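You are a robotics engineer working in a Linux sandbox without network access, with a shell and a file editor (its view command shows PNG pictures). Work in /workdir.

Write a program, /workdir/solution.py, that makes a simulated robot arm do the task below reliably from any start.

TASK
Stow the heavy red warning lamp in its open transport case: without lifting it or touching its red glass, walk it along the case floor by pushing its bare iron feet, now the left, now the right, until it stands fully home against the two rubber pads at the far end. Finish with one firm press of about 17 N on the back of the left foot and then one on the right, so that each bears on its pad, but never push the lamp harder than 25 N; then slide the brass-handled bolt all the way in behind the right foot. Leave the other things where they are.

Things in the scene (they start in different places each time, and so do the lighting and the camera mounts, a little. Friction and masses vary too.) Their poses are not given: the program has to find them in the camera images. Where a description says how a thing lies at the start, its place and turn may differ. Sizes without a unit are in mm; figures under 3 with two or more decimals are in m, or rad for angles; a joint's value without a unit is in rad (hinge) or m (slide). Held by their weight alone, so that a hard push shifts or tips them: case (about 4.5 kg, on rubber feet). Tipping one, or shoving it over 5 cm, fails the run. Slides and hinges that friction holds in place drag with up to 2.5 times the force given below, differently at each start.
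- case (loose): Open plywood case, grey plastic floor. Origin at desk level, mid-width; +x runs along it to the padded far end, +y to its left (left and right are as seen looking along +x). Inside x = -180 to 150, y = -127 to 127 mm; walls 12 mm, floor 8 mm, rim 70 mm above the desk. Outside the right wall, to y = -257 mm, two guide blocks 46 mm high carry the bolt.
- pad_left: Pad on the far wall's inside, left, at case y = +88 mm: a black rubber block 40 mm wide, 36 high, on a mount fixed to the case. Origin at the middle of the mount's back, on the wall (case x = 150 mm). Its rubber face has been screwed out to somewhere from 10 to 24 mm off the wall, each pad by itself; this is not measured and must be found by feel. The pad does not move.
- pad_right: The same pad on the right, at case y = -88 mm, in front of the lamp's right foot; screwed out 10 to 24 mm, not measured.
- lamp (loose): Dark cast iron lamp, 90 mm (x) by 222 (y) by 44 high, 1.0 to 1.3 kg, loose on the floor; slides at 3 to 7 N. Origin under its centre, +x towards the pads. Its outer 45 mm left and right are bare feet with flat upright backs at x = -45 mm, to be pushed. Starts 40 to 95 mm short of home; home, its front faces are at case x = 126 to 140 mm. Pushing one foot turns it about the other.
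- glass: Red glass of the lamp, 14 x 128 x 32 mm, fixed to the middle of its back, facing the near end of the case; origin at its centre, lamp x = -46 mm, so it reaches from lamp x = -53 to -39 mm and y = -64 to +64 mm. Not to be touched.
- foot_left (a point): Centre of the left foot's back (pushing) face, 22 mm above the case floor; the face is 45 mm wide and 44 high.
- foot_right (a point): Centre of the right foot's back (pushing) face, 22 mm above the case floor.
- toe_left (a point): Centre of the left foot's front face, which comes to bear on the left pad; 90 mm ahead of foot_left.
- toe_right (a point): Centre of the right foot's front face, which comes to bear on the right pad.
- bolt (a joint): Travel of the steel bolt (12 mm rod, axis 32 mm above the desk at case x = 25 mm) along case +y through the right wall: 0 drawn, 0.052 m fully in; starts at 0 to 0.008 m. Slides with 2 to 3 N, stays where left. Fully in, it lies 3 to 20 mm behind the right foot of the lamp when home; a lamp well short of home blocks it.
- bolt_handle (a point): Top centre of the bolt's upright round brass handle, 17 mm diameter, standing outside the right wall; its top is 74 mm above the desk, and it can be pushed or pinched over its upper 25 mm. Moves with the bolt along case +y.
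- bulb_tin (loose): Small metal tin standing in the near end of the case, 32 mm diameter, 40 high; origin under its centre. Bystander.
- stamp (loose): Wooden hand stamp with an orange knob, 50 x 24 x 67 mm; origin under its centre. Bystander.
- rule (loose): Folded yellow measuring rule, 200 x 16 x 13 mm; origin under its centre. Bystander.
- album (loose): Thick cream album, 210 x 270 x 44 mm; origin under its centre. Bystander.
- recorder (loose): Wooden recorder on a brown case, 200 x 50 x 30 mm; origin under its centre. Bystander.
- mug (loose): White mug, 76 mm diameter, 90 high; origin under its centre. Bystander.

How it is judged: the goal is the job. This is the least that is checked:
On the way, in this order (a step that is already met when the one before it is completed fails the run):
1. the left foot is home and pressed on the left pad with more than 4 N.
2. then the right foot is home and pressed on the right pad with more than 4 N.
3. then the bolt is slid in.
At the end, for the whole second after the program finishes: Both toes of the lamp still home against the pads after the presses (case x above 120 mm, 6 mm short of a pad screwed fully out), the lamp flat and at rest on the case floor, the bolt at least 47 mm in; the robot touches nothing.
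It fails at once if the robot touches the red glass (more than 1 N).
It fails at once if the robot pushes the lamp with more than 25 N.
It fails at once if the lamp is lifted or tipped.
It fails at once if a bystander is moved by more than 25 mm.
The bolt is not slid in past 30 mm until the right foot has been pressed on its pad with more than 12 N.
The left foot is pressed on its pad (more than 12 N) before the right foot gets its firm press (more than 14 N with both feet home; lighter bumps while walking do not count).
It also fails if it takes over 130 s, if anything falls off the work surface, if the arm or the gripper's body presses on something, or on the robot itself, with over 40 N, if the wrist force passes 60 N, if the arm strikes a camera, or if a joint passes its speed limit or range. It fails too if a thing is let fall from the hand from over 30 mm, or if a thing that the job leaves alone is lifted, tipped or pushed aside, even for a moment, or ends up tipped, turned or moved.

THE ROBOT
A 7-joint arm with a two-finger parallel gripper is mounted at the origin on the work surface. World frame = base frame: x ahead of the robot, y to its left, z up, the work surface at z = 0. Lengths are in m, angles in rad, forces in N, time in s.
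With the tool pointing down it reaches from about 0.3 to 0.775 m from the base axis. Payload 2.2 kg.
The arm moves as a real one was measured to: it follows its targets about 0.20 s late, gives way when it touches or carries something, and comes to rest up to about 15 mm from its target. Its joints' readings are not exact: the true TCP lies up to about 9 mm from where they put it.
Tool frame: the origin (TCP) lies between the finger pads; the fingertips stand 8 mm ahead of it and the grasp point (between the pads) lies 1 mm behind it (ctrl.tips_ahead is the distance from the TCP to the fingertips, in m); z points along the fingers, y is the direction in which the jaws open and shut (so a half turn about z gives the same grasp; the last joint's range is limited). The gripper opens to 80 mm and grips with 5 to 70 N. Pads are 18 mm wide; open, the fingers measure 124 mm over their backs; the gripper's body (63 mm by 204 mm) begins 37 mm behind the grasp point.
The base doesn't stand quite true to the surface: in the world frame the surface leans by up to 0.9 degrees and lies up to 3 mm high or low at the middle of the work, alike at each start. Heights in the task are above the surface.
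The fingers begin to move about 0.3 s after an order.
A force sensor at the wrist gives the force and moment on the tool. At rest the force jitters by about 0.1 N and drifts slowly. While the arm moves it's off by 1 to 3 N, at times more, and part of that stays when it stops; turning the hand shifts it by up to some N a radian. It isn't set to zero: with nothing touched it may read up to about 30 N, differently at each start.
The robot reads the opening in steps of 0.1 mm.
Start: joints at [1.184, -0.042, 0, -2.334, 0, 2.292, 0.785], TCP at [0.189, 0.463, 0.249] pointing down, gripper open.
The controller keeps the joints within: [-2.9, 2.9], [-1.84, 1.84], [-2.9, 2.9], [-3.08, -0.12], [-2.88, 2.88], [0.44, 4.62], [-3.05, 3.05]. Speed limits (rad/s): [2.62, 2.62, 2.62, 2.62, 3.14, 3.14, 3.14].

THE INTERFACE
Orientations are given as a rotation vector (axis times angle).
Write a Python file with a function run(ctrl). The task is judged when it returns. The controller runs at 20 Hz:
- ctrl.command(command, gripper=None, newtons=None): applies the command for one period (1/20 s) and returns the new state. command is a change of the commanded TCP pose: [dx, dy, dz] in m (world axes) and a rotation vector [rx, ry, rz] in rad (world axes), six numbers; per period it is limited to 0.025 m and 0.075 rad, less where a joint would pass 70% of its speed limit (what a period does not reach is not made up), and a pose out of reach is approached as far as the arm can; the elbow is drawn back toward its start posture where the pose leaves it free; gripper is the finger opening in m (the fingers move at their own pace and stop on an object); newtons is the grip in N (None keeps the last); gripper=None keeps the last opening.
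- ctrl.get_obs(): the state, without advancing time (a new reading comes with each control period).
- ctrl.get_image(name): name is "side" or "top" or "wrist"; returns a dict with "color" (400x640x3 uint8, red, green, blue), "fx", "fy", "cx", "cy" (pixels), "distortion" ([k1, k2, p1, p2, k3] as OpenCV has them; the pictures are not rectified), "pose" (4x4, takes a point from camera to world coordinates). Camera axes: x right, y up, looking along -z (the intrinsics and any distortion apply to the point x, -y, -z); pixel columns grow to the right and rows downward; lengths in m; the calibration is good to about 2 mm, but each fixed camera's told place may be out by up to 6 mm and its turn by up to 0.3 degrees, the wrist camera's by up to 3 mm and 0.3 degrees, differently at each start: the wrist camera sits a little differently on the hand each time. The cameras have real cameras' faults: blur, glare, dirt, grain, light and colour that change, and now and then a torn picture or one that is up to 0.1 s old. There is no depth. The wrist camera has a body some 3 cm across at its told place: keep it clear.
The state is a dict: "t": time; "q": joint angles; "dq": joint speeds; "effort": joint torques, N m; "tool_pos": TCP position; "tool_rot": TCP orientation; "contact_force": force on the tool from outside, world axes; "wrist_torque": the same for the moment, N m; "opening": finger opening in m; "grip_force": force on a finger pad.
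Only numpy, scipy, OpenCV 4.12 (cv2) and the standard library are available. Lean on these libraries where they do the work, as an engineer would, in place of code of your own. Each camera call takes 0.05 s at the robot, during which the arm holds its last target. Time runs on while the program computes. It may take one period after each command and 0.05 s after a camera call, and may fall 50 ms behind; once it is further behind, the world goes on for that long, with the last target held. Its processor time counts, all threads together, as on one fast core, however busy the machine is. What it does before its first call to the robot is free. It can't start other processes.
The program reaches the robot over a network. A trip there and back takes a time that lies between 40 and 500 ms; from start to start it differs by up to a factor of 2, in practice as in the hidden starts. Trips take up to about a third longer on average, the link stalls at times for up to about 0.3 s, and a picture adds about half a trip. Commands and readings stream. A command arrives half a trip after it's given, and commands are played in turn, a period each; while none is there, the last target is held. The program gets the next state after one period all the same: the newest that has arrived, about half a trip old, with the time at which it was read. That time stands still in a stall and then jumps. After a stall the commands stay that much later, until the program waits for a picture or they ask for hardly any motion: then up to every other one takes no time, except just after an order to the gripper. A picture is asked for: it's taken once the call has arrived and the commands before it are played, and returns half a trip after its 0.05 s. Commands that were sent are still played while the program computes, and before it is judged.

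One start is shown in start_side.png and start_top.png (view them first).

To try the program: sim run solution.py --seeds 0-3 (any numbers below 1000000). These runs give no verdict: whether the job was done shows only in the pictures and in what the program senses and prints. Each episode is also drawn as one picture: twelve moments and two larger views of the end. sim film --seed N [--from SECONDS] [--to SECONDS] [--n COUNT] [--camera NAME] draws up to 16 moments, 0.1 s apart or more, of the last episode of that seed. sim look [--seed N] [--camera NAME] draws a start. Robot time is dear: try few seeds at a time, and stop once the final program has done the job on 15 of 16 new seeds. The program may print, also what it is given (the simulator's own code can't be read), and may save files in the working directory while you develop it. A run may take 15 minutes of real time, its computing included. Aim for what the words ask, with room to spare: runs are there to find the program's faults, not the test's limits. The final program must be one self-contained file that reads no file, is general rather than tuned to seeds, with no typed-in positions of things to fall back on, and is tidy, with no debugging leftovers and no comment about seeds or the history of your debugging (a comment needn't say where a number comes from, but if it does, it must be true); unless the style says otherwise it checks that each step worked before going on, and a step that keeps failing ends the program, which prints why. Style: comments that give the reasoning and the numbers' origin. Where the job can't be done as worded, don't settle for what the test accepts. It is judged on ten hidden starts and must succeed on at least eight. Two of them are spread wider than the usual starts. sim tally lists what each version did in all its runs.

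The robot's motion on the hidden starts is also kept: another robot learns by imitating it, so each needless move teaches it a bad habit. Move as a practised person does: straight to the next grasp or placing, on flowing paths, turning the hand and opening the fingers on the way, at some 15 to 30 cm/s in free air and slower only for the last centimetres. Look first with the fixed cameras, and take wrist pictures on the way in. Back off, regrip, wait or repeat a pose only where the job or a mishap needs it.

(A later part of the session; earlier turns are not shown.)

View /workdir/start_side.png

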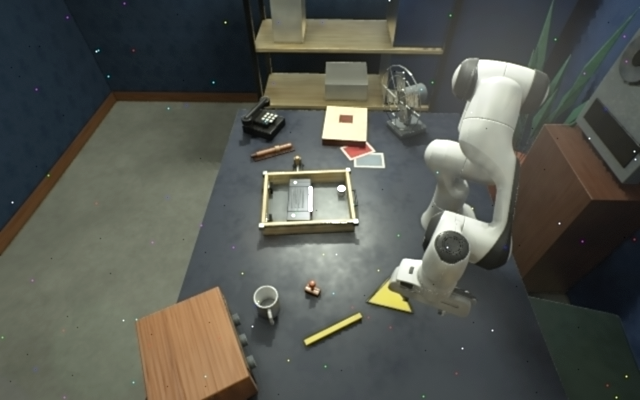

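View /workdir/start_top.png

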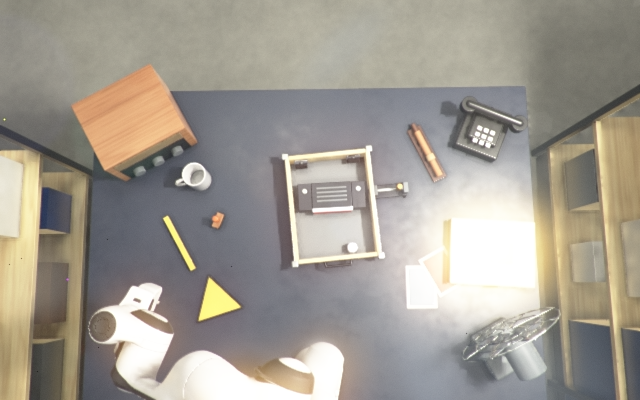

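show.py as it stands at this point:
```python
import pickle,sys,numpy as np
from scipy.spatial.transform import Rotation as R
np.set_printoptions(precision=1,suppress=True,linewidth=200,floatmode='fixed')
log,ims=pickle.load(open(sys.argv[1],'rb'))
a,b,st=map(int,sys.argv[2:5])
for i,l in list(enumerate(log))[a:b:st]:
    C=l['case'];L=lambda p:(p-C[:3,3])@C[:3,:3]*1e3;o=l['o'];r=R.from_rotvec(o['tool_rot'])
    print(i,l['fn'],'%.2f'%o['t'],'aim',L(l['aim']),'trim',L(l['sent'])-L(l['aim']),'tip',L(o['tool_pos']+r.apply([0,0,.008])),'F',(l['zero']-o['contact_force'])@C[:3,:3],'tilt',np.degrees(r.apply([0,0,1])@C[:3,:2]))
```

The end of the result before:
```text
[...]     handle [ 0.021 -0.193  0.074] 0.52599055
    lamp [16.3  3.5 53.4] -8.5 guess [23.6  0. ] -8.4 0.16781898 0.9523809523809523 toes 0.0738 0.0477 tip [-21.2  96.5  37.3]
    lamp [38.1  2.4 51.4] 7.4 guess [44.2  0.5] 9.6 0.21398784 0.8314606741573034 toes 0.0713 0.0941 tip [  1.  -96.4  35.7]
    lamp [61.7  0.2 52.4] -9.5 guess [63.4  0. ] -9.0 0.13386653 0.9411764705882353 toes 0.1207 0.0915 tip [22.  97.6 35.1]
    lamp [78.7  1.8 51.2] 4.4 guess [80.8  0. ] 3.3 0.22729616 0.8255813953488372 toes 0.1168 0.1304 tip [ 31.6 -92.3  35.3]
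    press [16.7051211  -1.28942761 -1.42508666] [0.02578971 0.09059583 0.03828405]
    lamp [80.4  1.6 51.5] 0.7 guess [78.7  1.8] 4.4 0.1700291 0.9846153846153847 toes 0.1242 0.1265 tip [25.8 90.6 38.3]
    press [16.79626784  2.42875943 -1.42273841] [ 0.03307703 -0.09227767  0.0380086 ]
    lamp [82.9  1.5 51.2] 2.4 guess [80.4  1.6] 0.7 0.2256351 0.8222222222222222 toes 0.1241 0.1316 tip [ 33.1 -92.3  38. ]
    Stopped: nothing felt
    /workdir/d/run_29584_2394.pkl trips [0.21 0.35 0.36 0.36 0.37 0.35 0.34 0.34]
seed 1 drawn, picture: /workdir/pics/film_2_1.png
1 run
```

```bash
cd /workdir; python3 show.py d/run_29584_2394.pkl 0 2000 5
```

View /workdir/pics/film_2_1.png

```bash
cd /workdir; cat > pics.py <<'E'
import pickle,sys,cv2,numpy as np
log,ims=pickle.load(open(sys.argv[1],'rb'))
I=[i[1]['color'][...,::-1] for i in ims]
while len(I)%3:I.append(I[0]*0)
cv2.imwrite('m.png',np.vstack([np.hstack(I[i:i+3]) for i in range(0,len(I),3)]))
E
python3 pics.py d/run_29584_2394.pkl
```

View /workdir/m.png

```text
0 move 0.49 aim [-275.7  482.4  241.6] trim [0.0 0.0 0.0] tip [-275.7  482.4  241.6] F [0.0 0.1 0.1] tilt [0.0 0.0]
5 move 0.74 aim [-267.3  466.5  241.9] trim [0.0 0.0 0.0] tip [-275.7  482.4  241.6] F [ 0.0  0.1 -0.1] tilt [0.0 0.0]
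10 move 1.02 aim [-242.7  420.0  242.7] trim [0.0 0.0 0.0] tip [-275.6  482.3  241.6] F [ 0.3 -0.1 -0.3] tilt [0.0 0.0]
15 move 1.26 aim [-214.0  365.9  243.6] trim [0.0 0.0 0.0] tip [-266.4  471.9  238.5] F [ 0.3 -1.9  0.3] tilt [-0.2 -0.3]
20 move 1.51 aim [-185.2  311.7  244.6] trim [0.0 0.0 0.0] tip [-237.9  429.9  235.9] F [ 0.2 -0.9 -0.2] tilt [-0.6 -0.9]
25 move 1.77 aim [-156.5  257.5  245.5] trim [0.0 0.0 0.0] tip [-204.0  369.2  238.4] F [ 1.1 -0.7  0.1] tilt [-0.2 -1.4]
30 move 2.02 aim [-127.8  203.3  246.5] trim [0.0 0.0 0.0] tip [-176.9  315.2  240.0] F [ 0.9 -0.2  0.7] tilt [ 0.1 -1.8]
35 move 2.23 aim [-99.0 149.1 247.4] trim [0.0 0.0 0.0] tip [-153.1  268.6  241.0] F [-2.4 -0.4  0.9] tilt [ 0.4 -2.4]
40 move 2.52 aim [-70.3  94.9 248.4] trim [0.0 0.0 0.0] tip [-125.1  205.1  241.1] F [ 0.8 -0.8 -2.0] tilt [ 0.4 -3.3]
45 move 2.77 aim [-41.7  40.9 249.3] trim [0.0 0.0 0.0] tip [-102.9  148.2  245.3] F [ 1.6 -0.3 -1.9] tilt [ 0.8 -3.7]
50 move 3.00 aim [-23.0   5.8 249.9] trim [0.0 0.0 0.0] tip [-80.0 100.3 249.0] F [2.4 0.1 0.2] tilt [ 1.0 -4.1]
55 hold 3.27 aim [-20.0  -0.0 250.0] trim [0.0 0.0 0.0] tip [-50.2  43.0 250.3] F [-0.2 -0.3  1.0] tilt [ 1.1 -5.4]
60 move 4.20 aim [-30.0  12.3 242.3] trim [0.0 0.0 0.0] tip [-33.1  12.6 240.6] F [ 1.2 -0.3 -0.0] tilt [-0.1 -7.1]
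65 move 4.46 aim [-34.7  23.9 221.4] trim [0.0 0.0 0.0] tip [-33.1  12.5 240.6] F [ 1.2 -0.4 -0.1] tilt [-0.1 -7.1]
70 move 4.68 aim [-45.5  50.3 173.7] trim [0.0 0.0 0.0] tip [-33.1  13.1 240.2] F [ 1.0 -0.1 -0.1] tilt [-0.1 -7.1]
75 move 4.94 aim [-57.1  78.8 122.1] trim [0.0 0.0 0.0] tip [-35.6  21.4 227.1] F [ 0.8  0.5 -1.5] tilt [-1.0 -7.0]
80 move 5.21 aim [-61.7  90.2  67.4] trim [0.0 0.0 0.0] tip [-45.7  49.7 177.9] F [ 0.6 -0.7  0.4] tilt [-1.2 -5.5]
85 move 5.44 aim [-58.7  90.1  36.7] trim [0.0 0.0 0.0] tip [-56.9  75.1 130.7] F [ 0.4 -0.3  0.4] tilt [-1.3 -3.9]
90 push 5.71 aim [-47.2  90.8  35.0] trim [0.0 0.0 0.0] tip [-64.8  91.7  77.4] F [ 0.8 -0.4  2.8] tilt [-1.3 -2.1]
95 push 5.95 aim [-35.9  92.8  35.0] trim [-0.0 -0.9  0.0] tip [-68.3  89.2  41.0] F [ 1.4 -0.4  2.2] tilt [-1.6 -1.3]
100 push 6.19 aim [-24.7  94.8  35.0] trim [-0.0  0.3  0.1] tip [-55.7  88.0  36.4] F [-0.1 -1.1  0.7] tilt [-1.1 -1.0]
105 push 6.44 aim [-15.4  96.5  35.0] trim [-0.0  1.3 -0.9] tip [-43.0  90.3  38.1] F [ 1.5 -0.4 -0.8] tilt [-0.4 -0.9]
110 move 7.29 aim [-17.6  98.2  33.4] trim [0.0 0.0 0.0] tip [-21.0  96.6  37.1] F [ 2.0  0.1 -1.6] tilt [-0.4 -0.6]
115 move 7.53 aim [-32.8  98.2  43.9] trim [0.0 0.0 0.0] tip [-21.0  96.6  37.1] F [ 2.1 -0.0 -1.3] tilt [-0.4 -0.6]
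120 move 7.79 aim [-40.0  89.7  67.8] trim [0.0 0.0 0.0] tip [-21.5  96.7  36.7] F [0.2 0.3 0.0] tilt [-0.4 -0.6]
125 move 7.99 aim [-49.1  46.5  72.0] trim [0.0 0.0 0.0] tip [-25.3  97.0  35.4] F [-0.1 -0.2  0.6] tilt [-0.8 -0.6]
130 move 8.28 aim [-60.4 -13.4  72.0] trim [0.0 0.0 0.0] tip [-29.7  90.9  56.1] F [ 0.6 -1.8 -0.4] tilt [-0.5 -0.3]
135 move 8.53 aim [-69.9 -63.1  70.1] trim [0.0 0.0 0.0] tip [-39.2  51.4  65.8] F [ 0.6 -1.0  1.1] tilt [-0.5 -0.3]
140 move 8.76 aim [-72.5 -76.9  51.2] trim [0.0 0.0 0.0] tip [-52.3  -8.8  65.4] F [-1.2  0.4  1.1] tilt [-1.1 -0.6]
145 move 9.04 aim [-65.5 -78.0  35.0] trim [0.0 0.0 0.0] tip [-65.8 -67.0  65.4] F [-0.4  1.3  1.2] tilt [-1.3 -0.7]
150 push 9.28 aim [-53.6 -80.7  35.0] trim [0.0 0.0 0.0] tip [-72.7 -80.6  58.4] F [ 0.0  0.2 -1.1] tilt [-1.6 -0.7]
155 push 9.54 aim [-42.4 -83.7  35.0] trim [-0.0  0.4  0.0] tip [-73.1 -76.1  38.4] F [ 0.4 -0.5 -0.1] tilt [-1.8 -0.6]
160 push 9.78 aim [-31.1 -86.6  35.0] trim [-0.0 -0.7 -0.2] tip [-60.2 -79.0  37.8] F [ 0.2  0.8 -1.3] tilt [-1.1 -0.8]
165 push 10.03 aim [-19.9 -89.5  35.0] trim [-0.0 -0.7 -1.6] tip [-48.9 -82.6  38.2] F [ 1.5  0.3 -1.7] tilt [-0.6 -0.9]
170 push 10.29 aim [ -8.6 -92.5  35.0] trim [ 0.0 -0.6 -2.4] tip [-39.1 -86.4  38.2] F [ 0.6  1.1 -1.6] tilt [-0.6 -0.8]
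175 push 10.51 aim [  2.6 -95.4  35.0] trim [ 0.0 -0.4 -3.0] tip [-29.2 -89.4  38.1] F [ 0.9  1.1 -1.7] tilt [-0.5 -0.7]
180 move 11.37 aim [  7.6 -96.7  35.0] trim [-0.0 -0.3 -3.7] tip [  1.2 -96.5  35.4] F [ 1.5  0.4 -2.6] tilt [-0.5 -0.5]
185 move 11.62 aim [ -5.6 -97.0  33.4] trim [0.0 0.0 0.0] tip [  1.4 -96.6  35.0] F [ 1.7  0.5 -2.3] tilt [-0.5 -0.5]
190 move 11.89 aim [-15.1 -95.1  60.7] trim [0.0 0.0 0.0] tip [  1.4 -96.6  35.0] F [ 1.5  0.3 -2.5] tilt [-0.5 -0.4]
195 move 12.15 aim [-22.4 -66.2  72.0] trim [0.0 0.0 0.0] tip [ -1.4 -97.5  33.4] F [-0.3  0.1  0.3] tilt [-0.8 -0.3]
200 move 12.40 aim [-32.9  -7.0  72.0] trim [0.0 0.0 0.0] tip [ -5.0 -97.9  46.1] F [-0.4  1.4 -1.1] tilt [-0.5 -0.2]
205 move 12.65 aim [-43.3  52.4  72.0] trim [0.0 0.0 0.0] tip [-11.1 -73.7  64.0] F [-0.5  1.6 -2.2] tilt [-0.3  0.4]
210 move 12.88 aim [-48.6  82.3  61.8] trim [0.0 0.0 0.0] tip [-21.9 -17.3  64.7] F [-0.9  1.0  0.1] tilt [-1.4  1.0]
215 move 13.12 aim [-46.6  84.6  36.9] trim [0.0 0.0 0.0] tip [-33.6  45.9  64.2] F [-0.2 -2.1 -1.4] tilt [-1.8  1.0]
220 push 13.40 aim [-34.5  86.4  35.0] trim [0.0 0.0 0.0] tip [-45.0  84.7  59.8] F [ 0.5 -0.5  0.7] tilt [-1.7  0.8]
225 push 13.65 aim [-23.3  88.5  35.0] trim [0.0 0.0 0.0] tip [-49.5  86.1  44.2] F [-0.2  0.1  1.6] tilt [-1.5  0.8]
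230 push 13.89 aim [-12.0  90.6  35.0] trim [-0.0 -0.7 -0.0] tip [-43.5  86.4  37.0] F [0.5 0.7 1.4] tilt [-1.4  0.8]
235 push 14.12 aim [-0.8 92.6 35.0] trim [ 0.0 -0.4 -1.0] tip [-30.5  87.0  38.3] F [ 0.1 -0.1  0.9] tilt [-0.5  0.9]
240 push 14.40 aim [10.5 94.7 35.0] trim [-0.0  0.0 -2.0] tip [-20.6  89.7  38.1] F [ 2.2 -0.6 -0.3] tilt [-0.5  0.9]
245 push 14.65 aim [21.7 96.8 35.0] trim [ 0.0 -0.1 -2.7] tip [-9.5 92.5 38.0] F [ 2.0 -0.1 -0.6] tilt [-0.5  0.9]
250 push 14.89 aim [28.9 97.3 35.0] trim [ 0.0 -0.3 -3.3] tip [ 1.3 95.0 37.7] F [ 2.1 -0.0 -1.2] tilt [-0.5  1.0]
255 push 15.14 aim [28.7 97.3 35.0] trim [-0.0 -0.5 -3.9] tip [12.3 97.2 37.6] F [ 2.5  0.0 -1.4] tilt [-0.5  1.0]
260 push 15.40 aim [28.8 97.3 35.0] trim [-0.0 -0.8 -4.5] tip [21.2 98.1 36.8] F [ 1.7 -0.6 -1.4] tilt [-0.5  1.0]
265 push 15.65 aim [32.3 97.3 35.0] trim [-0.0 -1.0 -4.6] tip [21.7 97.9 35.3] F [ 2.5 -0.7 -1.1] tilt [-0.6  1.0]
270 push 15.90 aim [33.1 97.3 35.0] trim [ 0.0 -1.1 -4.3] tip [21.8 97.9 34.8] F [ 3.5 -0.9 -1.7] tilt [-0.6  1.0]
275 push 16.11 aim [33.5 97.3 35.0] trim [ 0.0 -1.2 -4.3] tip [21.9 97.8 34.9] F [ 5.2 -0.5 -2.2] tilt [-0.8  0.9]
280 push 16.40 aim [34.6 97.3 35.0] trim [ 0.0 -1.3 -4.3] tip [21.9 97.8 34.9] F [ 5.2 -0.8 -2.3] tilt [-1.0  0.9]
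285 push 16.65 aim [35.6 97.3 35.0] trim [ 0.0 -1.5 -4.3] tip [21.9 97.8 34.9] F [ 5.5 -1.0 -2.5] tilt [-1.1  0.9]
290 push 16.88 aim [36.0 97.3 35.0] trim [ 0.0 -1.6 -4.3] tip [21.9 97.8 34.9] F [ 6.2 -1.0 -2.7] tilt [-1.2  0.9]
295 push 17.14 aim [36.5 97.3 35.0] trim [ 0.0 -1.6 -3.8] tip [21.9 97.7 34.9] F [ 6.6 -1.1 -2.8] tilt [-1.3  0.9]
300 push 17.39 aim [37.2 97.3 35.0] trim [ 0.0 -1.6 -3.2] tip [22.0 97.7 34.9] F [ 6.8 -1.1 -2.8] tilt [-1.4  0.8]
305 push 17.65 aim [37.6 97.3 35.0] trim [-0.0 -1.6 -2.5] tip [22.0 97.7 35.0] F [ 7.0 -1.2 -2.6] tilt [-1.4  0.8]
310 push 17.88 aim [38.1 97.3 35.0] trim [ 0.0 -1.6 -2.0] tip [22.0 97.7 35.0] F [ 7.0 -1.3 -2.7] tilt [-1.5  0.8]
315 push 18.14 aim [38.5 97.3 35.0] trim [ 0.0 -1.6 -1.5] tip [22.0 97.7 35.0] F [ 7.2 -1.2 -2.0] tilt [-1.6  0.8]
320 push 18.38 aim [38.9 97.3 35.0] trim [-0.0 -1.6 -1.1] tip [22.0 97.7 35.0] F [ 7.4 -1.5 -2.1] tilt [-1.6  0.8]
325 push 18.62 aim [39.2 97.3 35.0] trim [ 0.0 -1.6 -0.7] tip [22.0 97.7 35.1] F [ 7.3 -1.4 -1.7] tilt [-1.7  0.8]
330 push 18.89 aim [39.6 97.3 35.0] trim [ 0.0 -1.6 -0.5] tip [22.0 97.7 35.1] F [ 7.6 -1.2 -1.6] tilt [-1.8  0.8]
335 push 19.12 aim [39.9 97.3 35.0] trim [-0.0 -1.6 -0.3] tip [22.0 97.7 35.1] F [ 7.8 -1.2 -1.4] tilt [-1.8  0.8]
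340 push 19.38 aim [40.1 97.3 35.0] trim [-0.0 -1.6 -0.1] tip [22.0 97.6 35.1] F [ 7.8 -1.1 -1.5] tilt [-1.8  0.8]
345 push 19.63 aim [40.4 97.3 35.0] trim [ 0.0 -1.6  0.0] tip [22.0 97.6 35.1] F [ 8.0 -1.0 -1.2] tilt [-1.9  0.7]
350 move 20.47 aim [37.6 95.7 35.1] trim [0.0 0.0 0.0] tip [22.0 97.6 35.1] F [ 8.3 -1.0 -1.2] tilt [-2.0  0.7]
355 move 20.70 aim [14.8 95.7 39.5] trim [0.0 0.0 0.0] tip [22.0 97.6 35.1] F [ 8.2 -1.1 -1.3] tilt [-2.0  0.7]
360 move 20.97 aim [ 5.1 92.1 64.2] trim [0.0 0.0 0.0] tip [21.8 97.6 35.0] F [ 5.5 -0.9 -2.4] tilt [-2.0  0.7]
365 move 21.18 aim [-3.0 58.0 72.0] trim [0.0 0.0 0.0] tip [19.8 96.8 34.4] F [0.1 0.0 2.1] tilt [-1.9  0.7]
370 move 21.47 aim [-14.2  -1.8  72.0] trim [0.0 0.0 0.0] tip [14.7 91.4 53.8] F [ 0.2 -0.3  0.5] tilt [-0.9  0.5]
375 move 21.73 aim [-24.6 -57.1  71.6] trim [0.0 0.0 0.0] tip [ 5.4 56.8 66.0] F [ 0.1  0.9 -2.2] tilt [-0.6 -0.1]
380 move 21.93 aim [-28.6 -78.5  57.1] trim [0.0 0.0 0.0] tip [-6.0  3.0 65.7] F [-0.9 -0.4  1.6] tilt [-1.2 -0.4]
385 move 22.20 aim [-24.6 -79.5  35.2] trim [0.0 0.0 0.0] tip [-19.6 -60.0  65.5] F [0.0 0.9 0.6] tilt [-1.5 -0.6]
390 push 22.48 aim [-12.1 -82.2  35.0] trim [0.0 0.0 0.0] tip [-28.6 -82.2  59.4] F [-0.0  0.4 -0.8] tilt [-1.6 -0.6]
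395 push 22.69 aim [ -0.8 -85.2  35.0] trim [-0.0  0.4  0.0] tip [-30.7 -79.9  41.1] F [0.5 0.5 0.1] tilt [-1.8 -0.6]
400 push 22.98 aim [ 10.4 -88.1  35.0] trim [0.0 0.3 0.0] tip [-18.6 -82.1  37.3] F [-0.0 -0.3 -0.4] tilt [-1.2 -0.7]
405 push 23.21 aim [ 21.7 -91.0  35.0] trim [-0.0  0.3 -1.2] tip [ -6.8 -84.7  38.2] F [-0.3 -0.4  0.2] tilt [-0.5 -0.9]
410 push 23.45 aim [ 29.2 -91.8  35.0] trim [-0.0  0.3 -2.1] tip [  1.6 -87.2  38.1] F [ 2.3 -0.6 -0.7] tilt [-0.7 -0.9]
415 push 23.73 aim [ 29.4 -91.8  35.0] trim [ 0.0  0.3 -2.7] tip [ 13.6 -90.7  37.9] F [ 3.0  0.1 -0.6] tilt [-0.7 -0.9]
420 push 23.97 aim [ 29.4 -91.8  35.0] trim [ 0.0  0.5 -3.3] tip [ 21.6 -92.2  37.2] F [ 1.7 -0.6 -1.9] tilt [-0.6 -0.9]
425 push 24.21 aim [ 32.9 -91.8  35.0] trim [ 0.0  0.7 -3.6] tip [ 22.6 -92.3  36.1] F [ 2.8  0.0 -2.1] tilt [-0.7 -0.9]
430 push 24.47 aim [ 33.7 -91.8  35.0] trim [-0.0  0.7 -3.7] tip [ 22.7 -92.3  36.0] F [ 2.9  0.1 -2.0] tilt [-0.7 -0.8]
435 push 24.72 aim [ 34.9 -91.8  35.0] trim [-0.0  0.9 -4.0] tip [ 25.1 -92.5  36.0] F [ 2.4 -0.1 -1.9] tilt [-0.6 -0.8]
440 push 24.96 aim [ 37.0 -91.8  35.0] trim [ 0.0  1.1 -4.2] tip [ 26.7 -92.5  35.7] F [ 2.2  0.3 -1.9] tilt [-0.6 -0.8]
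445 push 25.22 aim [ 38.4 -91.8  35.0] trim [-0.0  1.3 -4.3] tip [ 27.8 -92.6  35.6] F [ 2.4  0.3 -2.3] tilt [-0.6 -0.7]
450 push 25.47 aim [ 39.9 -91.8  35.0] trim [-0.0  1.4 -4.4] tip [ 29.7 -92.6  35.5] F [ 2.7  0.7 -2.1] tilt [-0.6 -0.7]
455 push 25.73 aim [ 41.5 -91.8  35.0] trim [ 0.0  1.6 -4.5] tip [ 31.3 -92.4  35.1] F [ 3.0  0.8 -2.6] tilt [-0.6 -0.7]
460 push 25.96 aim [ 42.7 -91.8  35.0] trim [ 0.0  1.7 -4.5] tip [ 31.3 -92.5  35.1] F [ 3.5  0.5 -2.4] tilt [-0.7 -0.6]
465 push 26.22 aim [ 43.7 -91.8  35.0] trim [-0.0  1.9 -4.5] tip [ 31.4 -92.5  35.1] F [ 4.4  0.6 -2.7] tilt [-0.9 -0.6]
470 push 26.45 aim [ 44.7 -91.8  35.0] trim [-0.0  2.1 -4.6] tip [ 31.4 -92.5  35.1] F [ 5.1  0.7 -2.8] tilt [-1.1 -0.5]
475 push 26.73 aim [ 45.4 -91.8  35.0] trim [-0.0  2.2 -4.6] tip [ 31.4 -92.5  35.1] F [ 5.8  0.8 -3.2] tilt [-1.2 -0.5]
480 push 26.98 aim [ 46.0 -91.8  35.0] trim [-0.0  2.3 -4.5] tip [ 31.4 -92.5  35.1] F [ 6.2  0.9 -3.4] tilt [-1.3 -0.5]
485 push 27.19 aim [ 46.6 -91.8  35.0] trim [-0.0  2.3 -3.7] tip [ 31.5 -92.5  35.2] F [ 6.5  0.9 -3.5] tilt [-1.3 -0.4]
490 push 27.45 aim [ 47.1 -91.8  35.0] trim [ 0.0  2.3 -2.9] tip [ 31.5 -92.5  35.2] F [ 6.7  1.0 -3.1] tilt [-1.4 -0.4]
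495 push 27.72 aim [ 47.6 -91.8  35.0] trim [-0.0  2.3 -2.1] tip [ 31.5 -92.5  35.2] F [ 7.0  1.0 -2.9] tilt [-1.5 -0.4]
500 push 27.98 aim [ 48.0 -91.8  35.0] trim [ 0.0  2.3 -1.4] tip [ 31.5 -92.5  35.2] F [ 7.2  1.0 -2.6] tilt [-1.6 -0.4]
505 push 28.21 aim [ 48.5 -91.8  35.0] trim [-0.0  2.3 -0.8] tip [ 31.5 -92.5  35.2] F [ 6.9  1.0 -2.3] tilt [-1.6 -0.3]
510 push 28.48 aim [ 48.9 -91.8  35.0] trim [-0.0  2.3 -0.4] tip [ 31.5 -92.5  35.3] F [ 7.0  1.2 -2.0] tilt [-1.7 -0.3]
515 push 28.72 aim [ 49.3 -91.8  35.0] trim [ 0.0  2.3 -0.1] tip [ 31.5 -92.5  35.3] F [ 7.4  1.3 -1.8] tilt [-1.7 -0.3]
520 push 28.97 aim [ 49.7 -91.8  35.0] trim [0.0 2.3 0.1] tip [ 31.5 -92.5  35.3] F [ 7.6  1.3 -1.4] tilt [-1.8 -0.3]
525 push 29.19 aim [ 50.0 -91.8  35.0] trim [-0.0  2.3  0.3] tip [ 31.5 -92.5  35.3] F [ 7.6  1.1 -1.2] tilt [-1.9 -0.3]
530 push 29.46 aim [ 50.2 -91.8  35.0] trim [-0.0  2.3  0.4] tip [ 31.5 -92.5  35.3] F [ 7.7  1.1 -1.4] tilt [-1.9 -0.2]
535 push 29.71 aim [ 50.5 -91.8  35.0] trim [0.0 2.3 0.5] tip [ 31.5 -92.5  35.3] F [ 7.8  1.1 -1.4] tilt [-2.0 -0.2]
540 push 29.98 aim [ 50.7 -91.8  35.0] trim [0.0 2.3 0.6] tip [ 31.5 -92.5  35.3] F [ 8.1  1.1 -1.3] tilt [-2.0 -0.2]
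545 move 30.81 aim [ 39.1 -89.5  35.6] trim [0.0 0.0 0.0] tip [ 31.6 -92.3  35.3] F [ 8.2  0.8 -1.4] tilt [-2.0 -0.2]
550 move 31.05 aim [ 18.8 -89.5  49.5] trim [0.0 0.0 0.0] tip [ 31.6 -92.3  35.3] F [ 8.2  0.6 -1.1] tilt [-2.0 -0.2]
555 move 31.29 aim [ 13.0 -77.3  69.6] trim [0.0 0.0 0.0] tip [ 31.1 -92.3  35.0] F [ 1.8 -0.2 -1.9] tilt [-2.1 -0.1]
560 move 31.56 aim [  7.8 -28.1  72.0] trim [0.0 0.0 0.0] tip [ 26.0 -91.4  40.7] F [ 0.1 -0.5  0.2] tilt [-1.7 -0.1]
565 move 31.79 aim [ 2.0 33.3 72.0] trim [0.0 0.0 0.0] tip [ 23.3 -82.3  59.9] F [ 0.5  1.2 -0.8] tilt [-0.7  0.1]
570 move 32.05 aim [-2.3 78.7 68.2] trim [0.0 0.0 0.0] tip [ 16.2 -33.0  65.9] F [0.9 0.4 1.0] tilt [-1.3  0.8]
575 move 32.30 aim [-2.8 87.6 45.3] trim [0.0 0.0 0.0] tip [ 9.9 32.4 65.0] F [-0.1 -0.7  0.2] tilt [-1.7  1.0]
580 push 32.56 aim [ 6.8 88.3 35.0] trim [0.0 0.0 0.0] tip [ 2.9 80.8 63.1] F [-0.7 -0.6  0.1] tilt [-1.8  0.9]
585 push 32.80 aim [18.0 89.1 35.0] trim [0.0 0.0 0.0] tip [-2.8 90.3 52.5] F [-0.1 -0.7 -0.7] tilt [-1.6  0.9]
590 push 33.01 aim [27.8 89.1 35.0] trim [ 0.0 -0.8  0.0] tip [-4.0 89.2 38.2] F [ 1.2 -0.5 -0.3] tilt [-1.7  0.9]
595 push 33.29 aim [28.2 89.1 35.0] trim [-0.0 -0.9 -0.3] tip [10.1 89.5 37.8] F [-1.0  0.6 -0.5] tilt [-0.8  0.9]
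600 push 33.55 aim [31.9 89.1 35.0] trim [-0.0 -0.9 -1.6] tip [20.3 89.5 37.8] F [ 1.7 -1.2 -1.4] tilt [-0.4  1.0]
605 push 33.76 aim [37.0 89.1 35.0] trim [-0.0 -1.0 -2.2] tip [21.6 89.7 37.8] F [ 1.6 -0.4 -1.5] tilt [-0.5  1.0]
610 push 34.06 aim [39.9 89.1 35.0] trim [-0.0 -1.3 -2.7] tip [24.1 90.0 37.5] F [ 1.5 -0.3 -1.8] tilt [-0.5  1.0]
615 push 34.29 aim [42.6 89.1 35.0] trim [ 0.0 -1.5 -3.3] tip [25.1 90.0 37.5] F [ 5.3 -0.3 -3.8] tilt [-1.0  0.9]
620 push 34.54 aim [45.1 89.1 35.0] trim [ 0.0 -1.7 -3.6] tip [25.1 90.0 37.5] F [ 6.7 -0.6 -5.1] tilt [-1.4  0.9]
625 push 34.81 aim [47.3 89.1 35.0] trim [-0.0 -1.7 -2.3] tip [25.2 89.9 37.5] F [ 8.3 -0.6 -5.8] tilt [-1.7  0.8]
630 push 35.06 aim [49.0 89.1 35.0] trim [ 0.0 -1.7 -0.7] tip [25.3 89.9 37.6] F [ 9.6 -0.5 -5.9] tilt [-2.0  0.8]
635 push 35.31 aim [50.6 89.1 35.0] trim [ 0.0 -1.7  1.0] tip [25.3 89.9 37.7] F [10.4 -0.6 -5.6] tilt [-2.3  0.7]
640 push 35.54 aim [52.3 89.1 35.0] trim [-0.0 -1.7  2.6] tip [25.3 89.9 37.7] F [11.0 -0.6 -4.9] tilt [-2.5  0.7]
645 push 35.79 aim [53.5 89.1 35.0] trim [-0.0 -1.7  3.9] tip [25.4 89.8 37.8] F [11.7 -0.6 -4.5] tilt [-2.7  0.7]
650 push 36.06 aim [54.8 89.1 35.0] trim [ 0.0 -1.7  5.0] tip [25.4 89.9 37.9] F [12.1 -0.8 -3.7] tilt [-3.0  0.6]
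655 push 36.30 aim [55.9 89.1 35.0] trim [ 0.0 -1.7  6.0] tip [25.5 90.1 37.9] F [12.8 -1.1 -3.2] tilt [-3.1  0.6]
660 push 36.54 aim [56.9 89.1 35.0] trim [ 0.0 -1.7  6.7] tip [25.6 90.3 38.0] F [13.1 -1.2 -2.9] tilt [-3.3  0.6]
665 push 36.81 aim [57.8 89.1 35.0] trim [ 0.0 -1.7  7.3] tip [25.6 90.4 38.0] F [13.5 -0.9 -2.4] tilt [-3.5  0.6]
670 push 37.06 aim [58.7 89.1 35.0] trim [ 0.0 -1.7  7.8] tip [25.7 90.4 38.1] F [14.0 -0.9 -2.3] tilt [-3.6  0.6]
675 push 37.29 aim [59.5 89.1 35.0] trim [-0.0 -1.7  8.2] tip [25.7 90.5 38.1] F [14.1 -1.0 -2.2] tilt [-3.7  0.5]
680 push 37.56 aim [60.3 89.1 35.0] trim [-0.0 -1.7  8.6] tip [25.7 90.5 38.1] F [14.4 -1.1 -2.1] tilt [-3.9  0.5]
685 push 37.81 aim [60.8 89.1 35.0] trim [-0.0 -1.7  8.9] tip [25.7 90.5 38.1] F [14.7 -1.1 -2.0] tilt [-4.0  0.5]
690 push 38.06 aim [61.4 89.1 35.0] trim [ 0.0 -1.7  9.2] tip [25.7 90.5 38.2] F [15.1 -1.3 -1.6] tilt [-4.1  0.5]
695 push 38.31 aim [61.9 89.1 35.0] trim [-0.0 -1.7  9.4] tip [25.7 90.6 38.2] F [15.2 -0.9 -1.7] tilt [-4.1  0.5]
700 push 38.53 aim [62.5 89.1 35.0] trim [ 0.0 -1.7  9.7] tip [25.8 90.6 38.2] F [15.4 -1.1 -1.7] tilt [-4.2  0.5]
705 push 38.80 aim [62.8 89.1 35.0] trim [ 0.0 -1.7  9.9] tip [25.8 90.6 38.2] F [15.6 -1.1 -1.8] tilt [-4.3  0.5]
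710 push 39.05 aim [63.2 89.1 35.0] trim [ 0.0 -1.7 10.1] tip [25.8 90.6 38.2] F [15.9 -1.2 -1.4] tilt [-4.4  0.5]
715 push 39.29 aim [63.5 89.1 35.0] trim [ 0.0 -1.7 10.3] tip [25.8 90.6 38.2] F [16.1 -1.3 -1.5] tilt [-4.4  0.5]
720 push 39.56 aim [63.8 89.1 35.0] trim [-0.0 -1.7 10.5] tip [25.8 90.6 38.3] F [16.4 -1.1 -1.7] tilt [-4.5  0.4]
725 push 39.76 aim [64.1 89.1 35.0] trim [ 0.0 -1.7 10.7] tip [25.8 90.6 38.3] F [16.5 -1.4 -1.7] tilt [-4.5  0.4]
730 push 40.06 aim [64.3 89.1 35.0] trim [-0.0 -1.7 10.8] tip [25.8 90.6 38.3] F [16.5 -1.4 -1.3] tilt [-4.5  0.4]
735 push 40.31 aim [64.5 89.1 35.0] trim [ 0.0 -1.7 11.0] tip [25.8 90.6 38.3] F [16.7 -1.4 -1.4] tilt [-4.6  0.4]
740 move 41.13 aim [57.9 87.4 46.0] trim [0.0 0.0 0.0] tip [25.8 90.6 38.3] F [16.9 -1.4 -1.3] tilt [-4.7  0.4]
745 move 41.38 aim [22.9 87.4 48.4] trim [0.0 0.0 0.0] tip [25.8 90.6 38.3] F [16.9 -1.4 -1.5] tilt [-4.7  0.4]
750 move 41.62 aim [ 9.8 85.0 65.3] trim [0.0 0.0 0.0] tip [25.5 90.6 38.1] F [12.3 -1.4 -3.7] tilt [-4.7  0.4]
755 move 41.89 aim [ 7.7 50.6 72.0] trim [0.0 0.0 0.0] tip [23.9 89.2 39.9] F [-0.3  0.5  0.3] tilt [-2.5  0.4]
760 move 42.11 aim [  7.5 -10.4  72.0] trim [0.0 0.0 0.0] tip [18.5 84.8 53.6] F [ 0.7  0.2 -0.4] tilt [-1.7  0.2]
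765 move 42.39 aim [  7.4 -67.4  71.7] trim [0.0 0.0 0.0] tip [15.0 50.8 67.2] F [ 0.5 -0.6 -0.2] tilt [-0.9 -0.4]
770 move 42.64 aim [  7.3 -89.8  57.3] trim [0.0 0.0 0.0] tip [  9.0 -16.6  67.7] F [-0.7  1.1  0.1] tilt [-1.0 -0.8]
775 move 42.89 aim [ 11.4 -90.2  35.2] trim [0.0 0.0 0.0] tip [  2.6 -73.2  70.9] F [-0.2  0.5 -0.4] tilt [-0.6 -1.1]
780 push 43.12 aim [ 24.1 -90.0  35.0] trim [0.0 0.0 0.0] tip [ -0.5 -91.4  63.2] F [ 2.0 -0.0 -0.2] tilt [-1.1 -0.9]
785 push 43.38 aim [ 35.3 -90.0  35.0] trim [ 0.0  0.2 -0.0] tip [  1.8 -90.1  40.6] F [ 1.4  0.3 -0.2] tilt [-1.9 -0.7]
790 push 43.63 aim [ 38.1 -90.0  35.0] trim [-0.0  0.2 -0.0] tip [ 16.7 -90.9  37.1] F [ 0.2  0.5 -0.0] tilt [-1.1 -0.8]
795 push 43.84 aim [ 38.9 -90.0  35.0] trim [ 0.0  0.7 -1.1] tip [ 27.3 -91.5  37.8] F [ 0.2 -0.4  0.3] tilt [-0.5 -0.9]
800 push 44.14 aim [ 44.8 -90.0  35.0] trim [ 0.0  1.2 -1.8] tip [ 30.9 -91.8  37.6] F [ 2.6  0.6 -1.3] tilt [-0.7 -0.8]
805 push 44.38 aim [ 48.0 -90.0  35.0] trim [ 0.0  1.7 -2.3] tip [ 31.7 -91.9  37.6] F [ 3.2  0.2 -1.5] tilt [-0.7 -0.8]
810 push 44.64 aim [ 50.2 -90.0  35.0] trim [-0.0  2.2 -2.9] tip [ 32.8 -92.1  37.5] F [ 6.0  1.0 -2.7] tilt [-1.2 -0.7]
815 push 44.88 aim [ 52.5 -90.0  35.0] trim [-0.0  2.4 -2.8] tip [ 32.8 -92.1  37.5] F [ 7.6  1.6 -3.6] tilt [-1.5 -0.6]
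820 push 45.12 aim [ 54.6 -90.0  35.0] trim [ 0.0  2.4 -1.9] tip [ 32.8 -92.1  37.5] F [ 9.0  1.5 -4.5] tilt [-1.7 -0.6]
825 push 45.38 aim [ 56.1 -90.0  35.0] trim [ 0.0  2.4 -0.7] tip [ 32.9 -92.1  37.6] F [10.1  1.6 -4.6] tilt [-2.0 -0.5]
830 push 45.62 aim [ 57.7 -90.0  35.0] trim [-0.0  2.4  0.5] tip [ 32.9 -92.1  37.6] F [11.2  2.2 -4.5] tilt [-2.3 -0.4]
835 push 45.88 aim [ 59.0 -90.0  35.0] trim [-0.0  2.4  1.6] tip [ 32.9 -92.1  37.7] F [11.9  2.5 -3.9] tilt [-2.5 -0.4]
840 push 46.13 aim [ 60.2 -90.0  35.0] trim [0.0 2.4 2.6] tip [ 32.9 -92.1  37.7] F [12.6  2.1 -3.6] tilt [-2.7 -0.3]
845 push 46.39 aim [ 61.1 -90.0  35.0] trim [0.0 2.4 3.5] tip [ 33.0 -92.2  37.7] F [13.3  2.1 -3.3] tilt [-2.9 -0.3]
850 push 46.64 aim [ 62.1 -90.0  35.0] trim [-0.0  2.4  4.3] tip [ 33.0 -92.2  37.8] F [13.5  2.6 -2.8] tilt [-3.0 -0.2]
855 push 46.88 aim [ 63.0 -90.0  35.0] trim [0.0 2.4 4.9] tip [ 33.0 -92.2  37.8] F [13.7  2.3 -2.7] tilt [-3.2 -0.2]
860 push 47.12 aim [ 63.7 -90.0  35.0] trim [0.0 2.4 5.4] tip [ 33.0 -92.2  37.8] F [14.2  2.3 -2.4] tilt [-3.3 -0.2]
865 push 47.38 aim [ 64.4 -90.0  35.0] trim [0.0 2.4 5.9] tip [ 33.0 -92.2  37.9] F [14.6  2.4 -2.2] tilt [-3.4 -0.1]
870 push 47.62 aim [ 65.1 -90.0  35.0] trim [0.0 2.4 6.4] tip [ 33.0 -92.2  37.9] F [14.7  2.4 -2.2] tilt [-3.5 -0.1]
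875 push 47.88 aim [ 65.7 -90.0  35.0] trim [0.0 2.4 6.8] tip [ 33.0 -92.2  37.9] F [15.0  2.4 -2.0] tilt [-3.6 -0.1]
880 push 48.14 aim [ 66.3 -90.0  35.0] trim [0.0 2.4 7.1] tip [ 33.0 -92.2  37.9] F [15.2  2.3 -1.8] tilt [-3.7 -0.1]
885 push 48.38 aim [ 66.8 -90.0  35.0] trim [0.0 2.4 7.4] tip [ 33.0 -92.2  37.9] F [15.5  2.2 -2.0] tilt [-3.8 -0.0]
890 push 48.64 aim [ 67.1 -90.0  35.0] trim [0.0 2.4 7.7] tip [ 33.0 -92.2  37.9] F [15.6  2.5 -1.6] tilt [-3.8 -0.0]
895 push 48.89 aim [ 67.6 -90.0  35.0] trim [-0.0  2.4  8.0] tip [ 33.1 -92.3  38.0] F [15.9  2.3 -1.7] tilt [-3.9  0.0]
900 push 49.14 aim [ 67.9 -90.0  35.0] trim [-0.0  2.4  8.3] tip [ 33.1 -92.3  38.0] F [16.0  2.3 -1.8] tilt [-4.0  0.0]
905 push 49.38 aim [ 68.2 -90.0  35.0] trim [0.0 2.4 8.5] tip [ 33.1 -92.3  38.0] F [16.0  2.2 -1.6] tilt [-4.0  0.0]
910 push 49.63 aim [ 68.5 -90.0  35.0] trim [-0.0  2.4  8.7] tip [ 33.1 -92.3  38.0] F [16.4  2.4 -1.4] tilt [-4.1  0.0]
915 push 49.89 aim [ 68.7 -90.0  35.0] trim [-0.0  2.4  8.8] tip [ 33.1 -92.3  38.0] F [16.5  2.4 -1.5] tilt [-4.1  0.1]
920 push 50.13 aim [ 69.0 -90.0  35.0] trim [0.0 2.4 9.0] tip [ 33.1 -92.3  38.0] F [16.7  2.5 -1.3] tilt [-4.1  0.1]
925 push 50.38 aim [ 69.1 -90.0  35.0] trim [-0.0  2.4  9.1] tip [ 33.1 -92.3  38.0] F [16.8  2.5 -1.5] tilt [-4.2  0.1]
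930 move 51.22 aim [ 57.5 -87.5  44.2] trim [0.0 0.0 0.0] tip [ 33.1 -92.3  38.0] F [16.7  2.5 -1.5] tilt [-4.2  0.1]
935 move 51.45 aim [ 28.4 -87.5  51.2] trim [0.0 0.0 0.0] tip [ 33.1 -92.3  38.0] F [16.6  2.5 -1.6] tilt [-4.2  0.1]
940 move 51.71 aim [ 19.5 -89.4  85.7] trim [0.0 0.0 0.0] tip [ 32.6 -92.4  37.7] F [ 8.9  0.9 -3.0] tilt [-4.2  0.1]
945 move 51.96 aim [  18.6 -113.9  101.9] trim [0.0 0.0 0.0] tip [ 31.6 -91.1  42.0] F [ 1.6 -0.6  0.9] tilt [-2.3 -0.2]
950 move 52.21 aim [  19.7 -169.4  102.0] trim [0.0 0.0 0.0] tip [ 31.3 -93.2  74.1] F [0.6 0.3 0.2] tilt [-0.7 -0.5]
955 move 52.43 aim [  20.7 -220.2  100.2] trim [0.0 0.0 0.0] tip [  27.3 -111.4   97.6] F [ 0.8 -1.8 -0.7] tilt [-0.3 -0.6]
960 move 52.68 aim [  21.0 -235.5   79.3] trim [0.0 0.0 0.0] tip [  15.6 -161.9  102.9] F [1.4 0.8 0.1] tilt [-0.4 -0.8]
965 move 52.95 aim [  21.0 -229.8   57.1] trim [0.0 0.0 0.0] tip [  12.1 -216.5  104.8] F [ 0.2  1.3 -0.2] tilt [-0.5 -1.1]
970 push 53.21 aim [  21.0 -216.8   57.0] trim [ 2.6  0.0 -0.0] tip [  11.8 -233.4   85.2] F [-0.7  0.5  0.2] tilt [-1.3 -0.8]
975 push 53.45 aim [  21.0 -205.5   57.0] trim [5.7 0.0 0.0] tip [  12.6 -232.1   70.3] F [  4.8   2.4 -10.3] tilt [-1.7 -0.6]
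980 push 53.69 aim [  21.0 -194.3   57.0] trim [ 7.2  0.0 -1.4] tip [  13.1 -231.1   70.3] F [ 10.2   2.9 -11.5] tilt [-1.7 -0.6]
985 push 53.97 aim [  21.0 -183.0   57.0] trim [ 8.8  0.0 -7.0] tip [  14.7 -224.5   70.3] F [ 10.4   2.7 -12.4] tilt [-1.8 -0.5]
990 push 54.20 aim [  21.0 -171.8   57.0] trim [  9.9  -0.0 -10.1] tip [  16.4 -213.4   70.2] F [ 12.0   2.6 -14.2] tilt [-2.0 -0.4]
995 push 54.45 aim [  21.0 -167.7   57.0] trim [ 10.8   0.0 -12.8] tip [  16.4 -202.8   70.2] F [ 13.2   3.5 -17.5] tilt [-2.3 -0.3]
1000 push 54.72 aim [  21.0 -167.8   57.0] trim [ 12.0   0.0 -15.0] tip [  16.4 -191.2   70.1] F [ 14.5   3.6 -18.9] tilt [-2.6 -0.1]
1005 push 54.97 aim [  21.0 -165.8   57.0] trim [ 13.2   0.0 -15.0] tip [  16.4 -185.9   70.1] F [ 14.6   2.7 -20.1] tilt [-2.7 -0.0]
1010 push 55.21 aim [  21.0 -162.0   57.0] trim [ 14.3  -0.0 -15.0] tip [  16.4 -185.9   70.1] F [ 14.8   2.6 -20.3] tilt [-2.7 -0.0]
1015 push 55.47 aim [  21.0 -161.0   57.0] trim [ 15.0   0.0 -15.0] tip [  16.5 -185.4   70.1] F [ 16.3   3.2 -21.6] tilt [-2.7 -0.0]
1020 push 55.72 aim [  21.0 -158.9   57.0] trim [ 15.0  -0.0 -15.0] tip [  16.5 -182.6   70.1] F [ 17.3   3.0 -21.7] tilt [-2.8 -0.0]
1025 push 55.96 aim [  21.0 -156.3   57.0] trim [ 15.0   0.0 -15.0] tip [  16.5 -181.2   70.1] F [ 17.0   3.6 -21.4] tilt [-2.8  0.0]
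1030 push 56.20 aim [  21.0 -154.9   57.0] trim [ 15.0   0.0 -15.0] tip [  16.5 -181.2   70.1] F [ 17.0   4.4 -21.6] tilt [-2.8  0.0]
1035 push 56.47 aim [  21.0 -153.5   57.0] trim [ 15.0   0.0 -15.0] tip [  16.5 -181.1   70.1] F [ 16.8   5.8 -21.2] tilt [-2.8  0.0]
1040 push 56.71 aim [  21.0 -152.1   57.0] trim [ 15.0   0.0 -15.0] tip [  16.5 -181.0   70.1] F [ 16.4   6.5 -21.0] tilt [-2.8  0.0]
1045 push 56.96 aim [  21.0 -151.0   57.0] trim [15.0  0.0 -8.3] tip [  16.5 -181.0   70.1] F [ 16.8   7.2 -21.0] tilt [-2.8  0.0]
1050 push 57.22 aim [  21.0 -150.1   57.0] trim [15.0 -0.0 -1.6] tip [  16.6 -180.9   70.2] F [ 16.0   8.0 -19.1] tilt [-2.8  0.0]
1055 push 57.45 aim [  21.0 -149.0   57.0] trim [15.0  0.0  4.3] tip [  22.1 -176.4   70.4] F [ 5.9  6.5 -9.6] tilt [-1.9 -0.2]
1060 push 57.72 aim [  21.0 -146.8   57.0] trim [15.0  0.0  6.3] tip [  30.1 -165.1   70.5] F [ 0.6  4.3 -5.3] tilt [-1.1 -0.4]
1065 push 57.94 aim [  21.0 -144.9   57.0] trim [15.0  0.0  6.3] tip [  31.5 -161.8   70.5] F [ 1.1  4.5 -4.5] tilt [-1.0 -0.3]
1070 push 58.22 aim [  21.0 -143.4   57.0] trim [15.0  0.0  6.3] tip [  31.8 -160.9   70.5] F [ 1.5  4.2 -4.2] tilt [-1.0 -0.3]
1075 push 58.47 aim [  21.0 -141.1   57.0] trim [15.0  0.0  6.3] tip [  33.2 -157.4   70.4] F [ 1.3  3.2 -2.3] tilt [-1.0 -0.2]
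1080 push 58.70 aim [  21.0 -137.9   57.0] trim [15.0  0.0  6.3] tip [  35.4 -147.1   67.0] F [-1.1  0.6  0.8] tilt [-1.2  0.2]
1085 push 58.95 aim [  21.0 -135.6   57.0] trim [15.0 -0.0  6.3] tip [  35.6 -146.2   66.5] F [ 0.2  1.3 -2.3] tilt [-1.2  0.2]
1090 push 59.21 aim [  21.0 -133.5   57.0] trim [15.0  0.0  6.3] tip [  35.6 -146.1   66.5] F [ 1.3  2.5 -2.5] tilt [-1.2  0.2]
1095 push 59.42 aim [  21.0 -131.4   57.0] trim [15.0  0.0  6.3] tip [  35.7 -145.8   66.5] F [ 0.6  3.0 -2.0] tilt [-1.2  0.2]
1100 push 59.68 aim [  21.0 -129.2   57.0] trim [15.0  0.0  6.3] tip [  36.4 -143.8   66.5] F [ 0.7  2.7 -2.4] tilt [-1.2  0.2]
```

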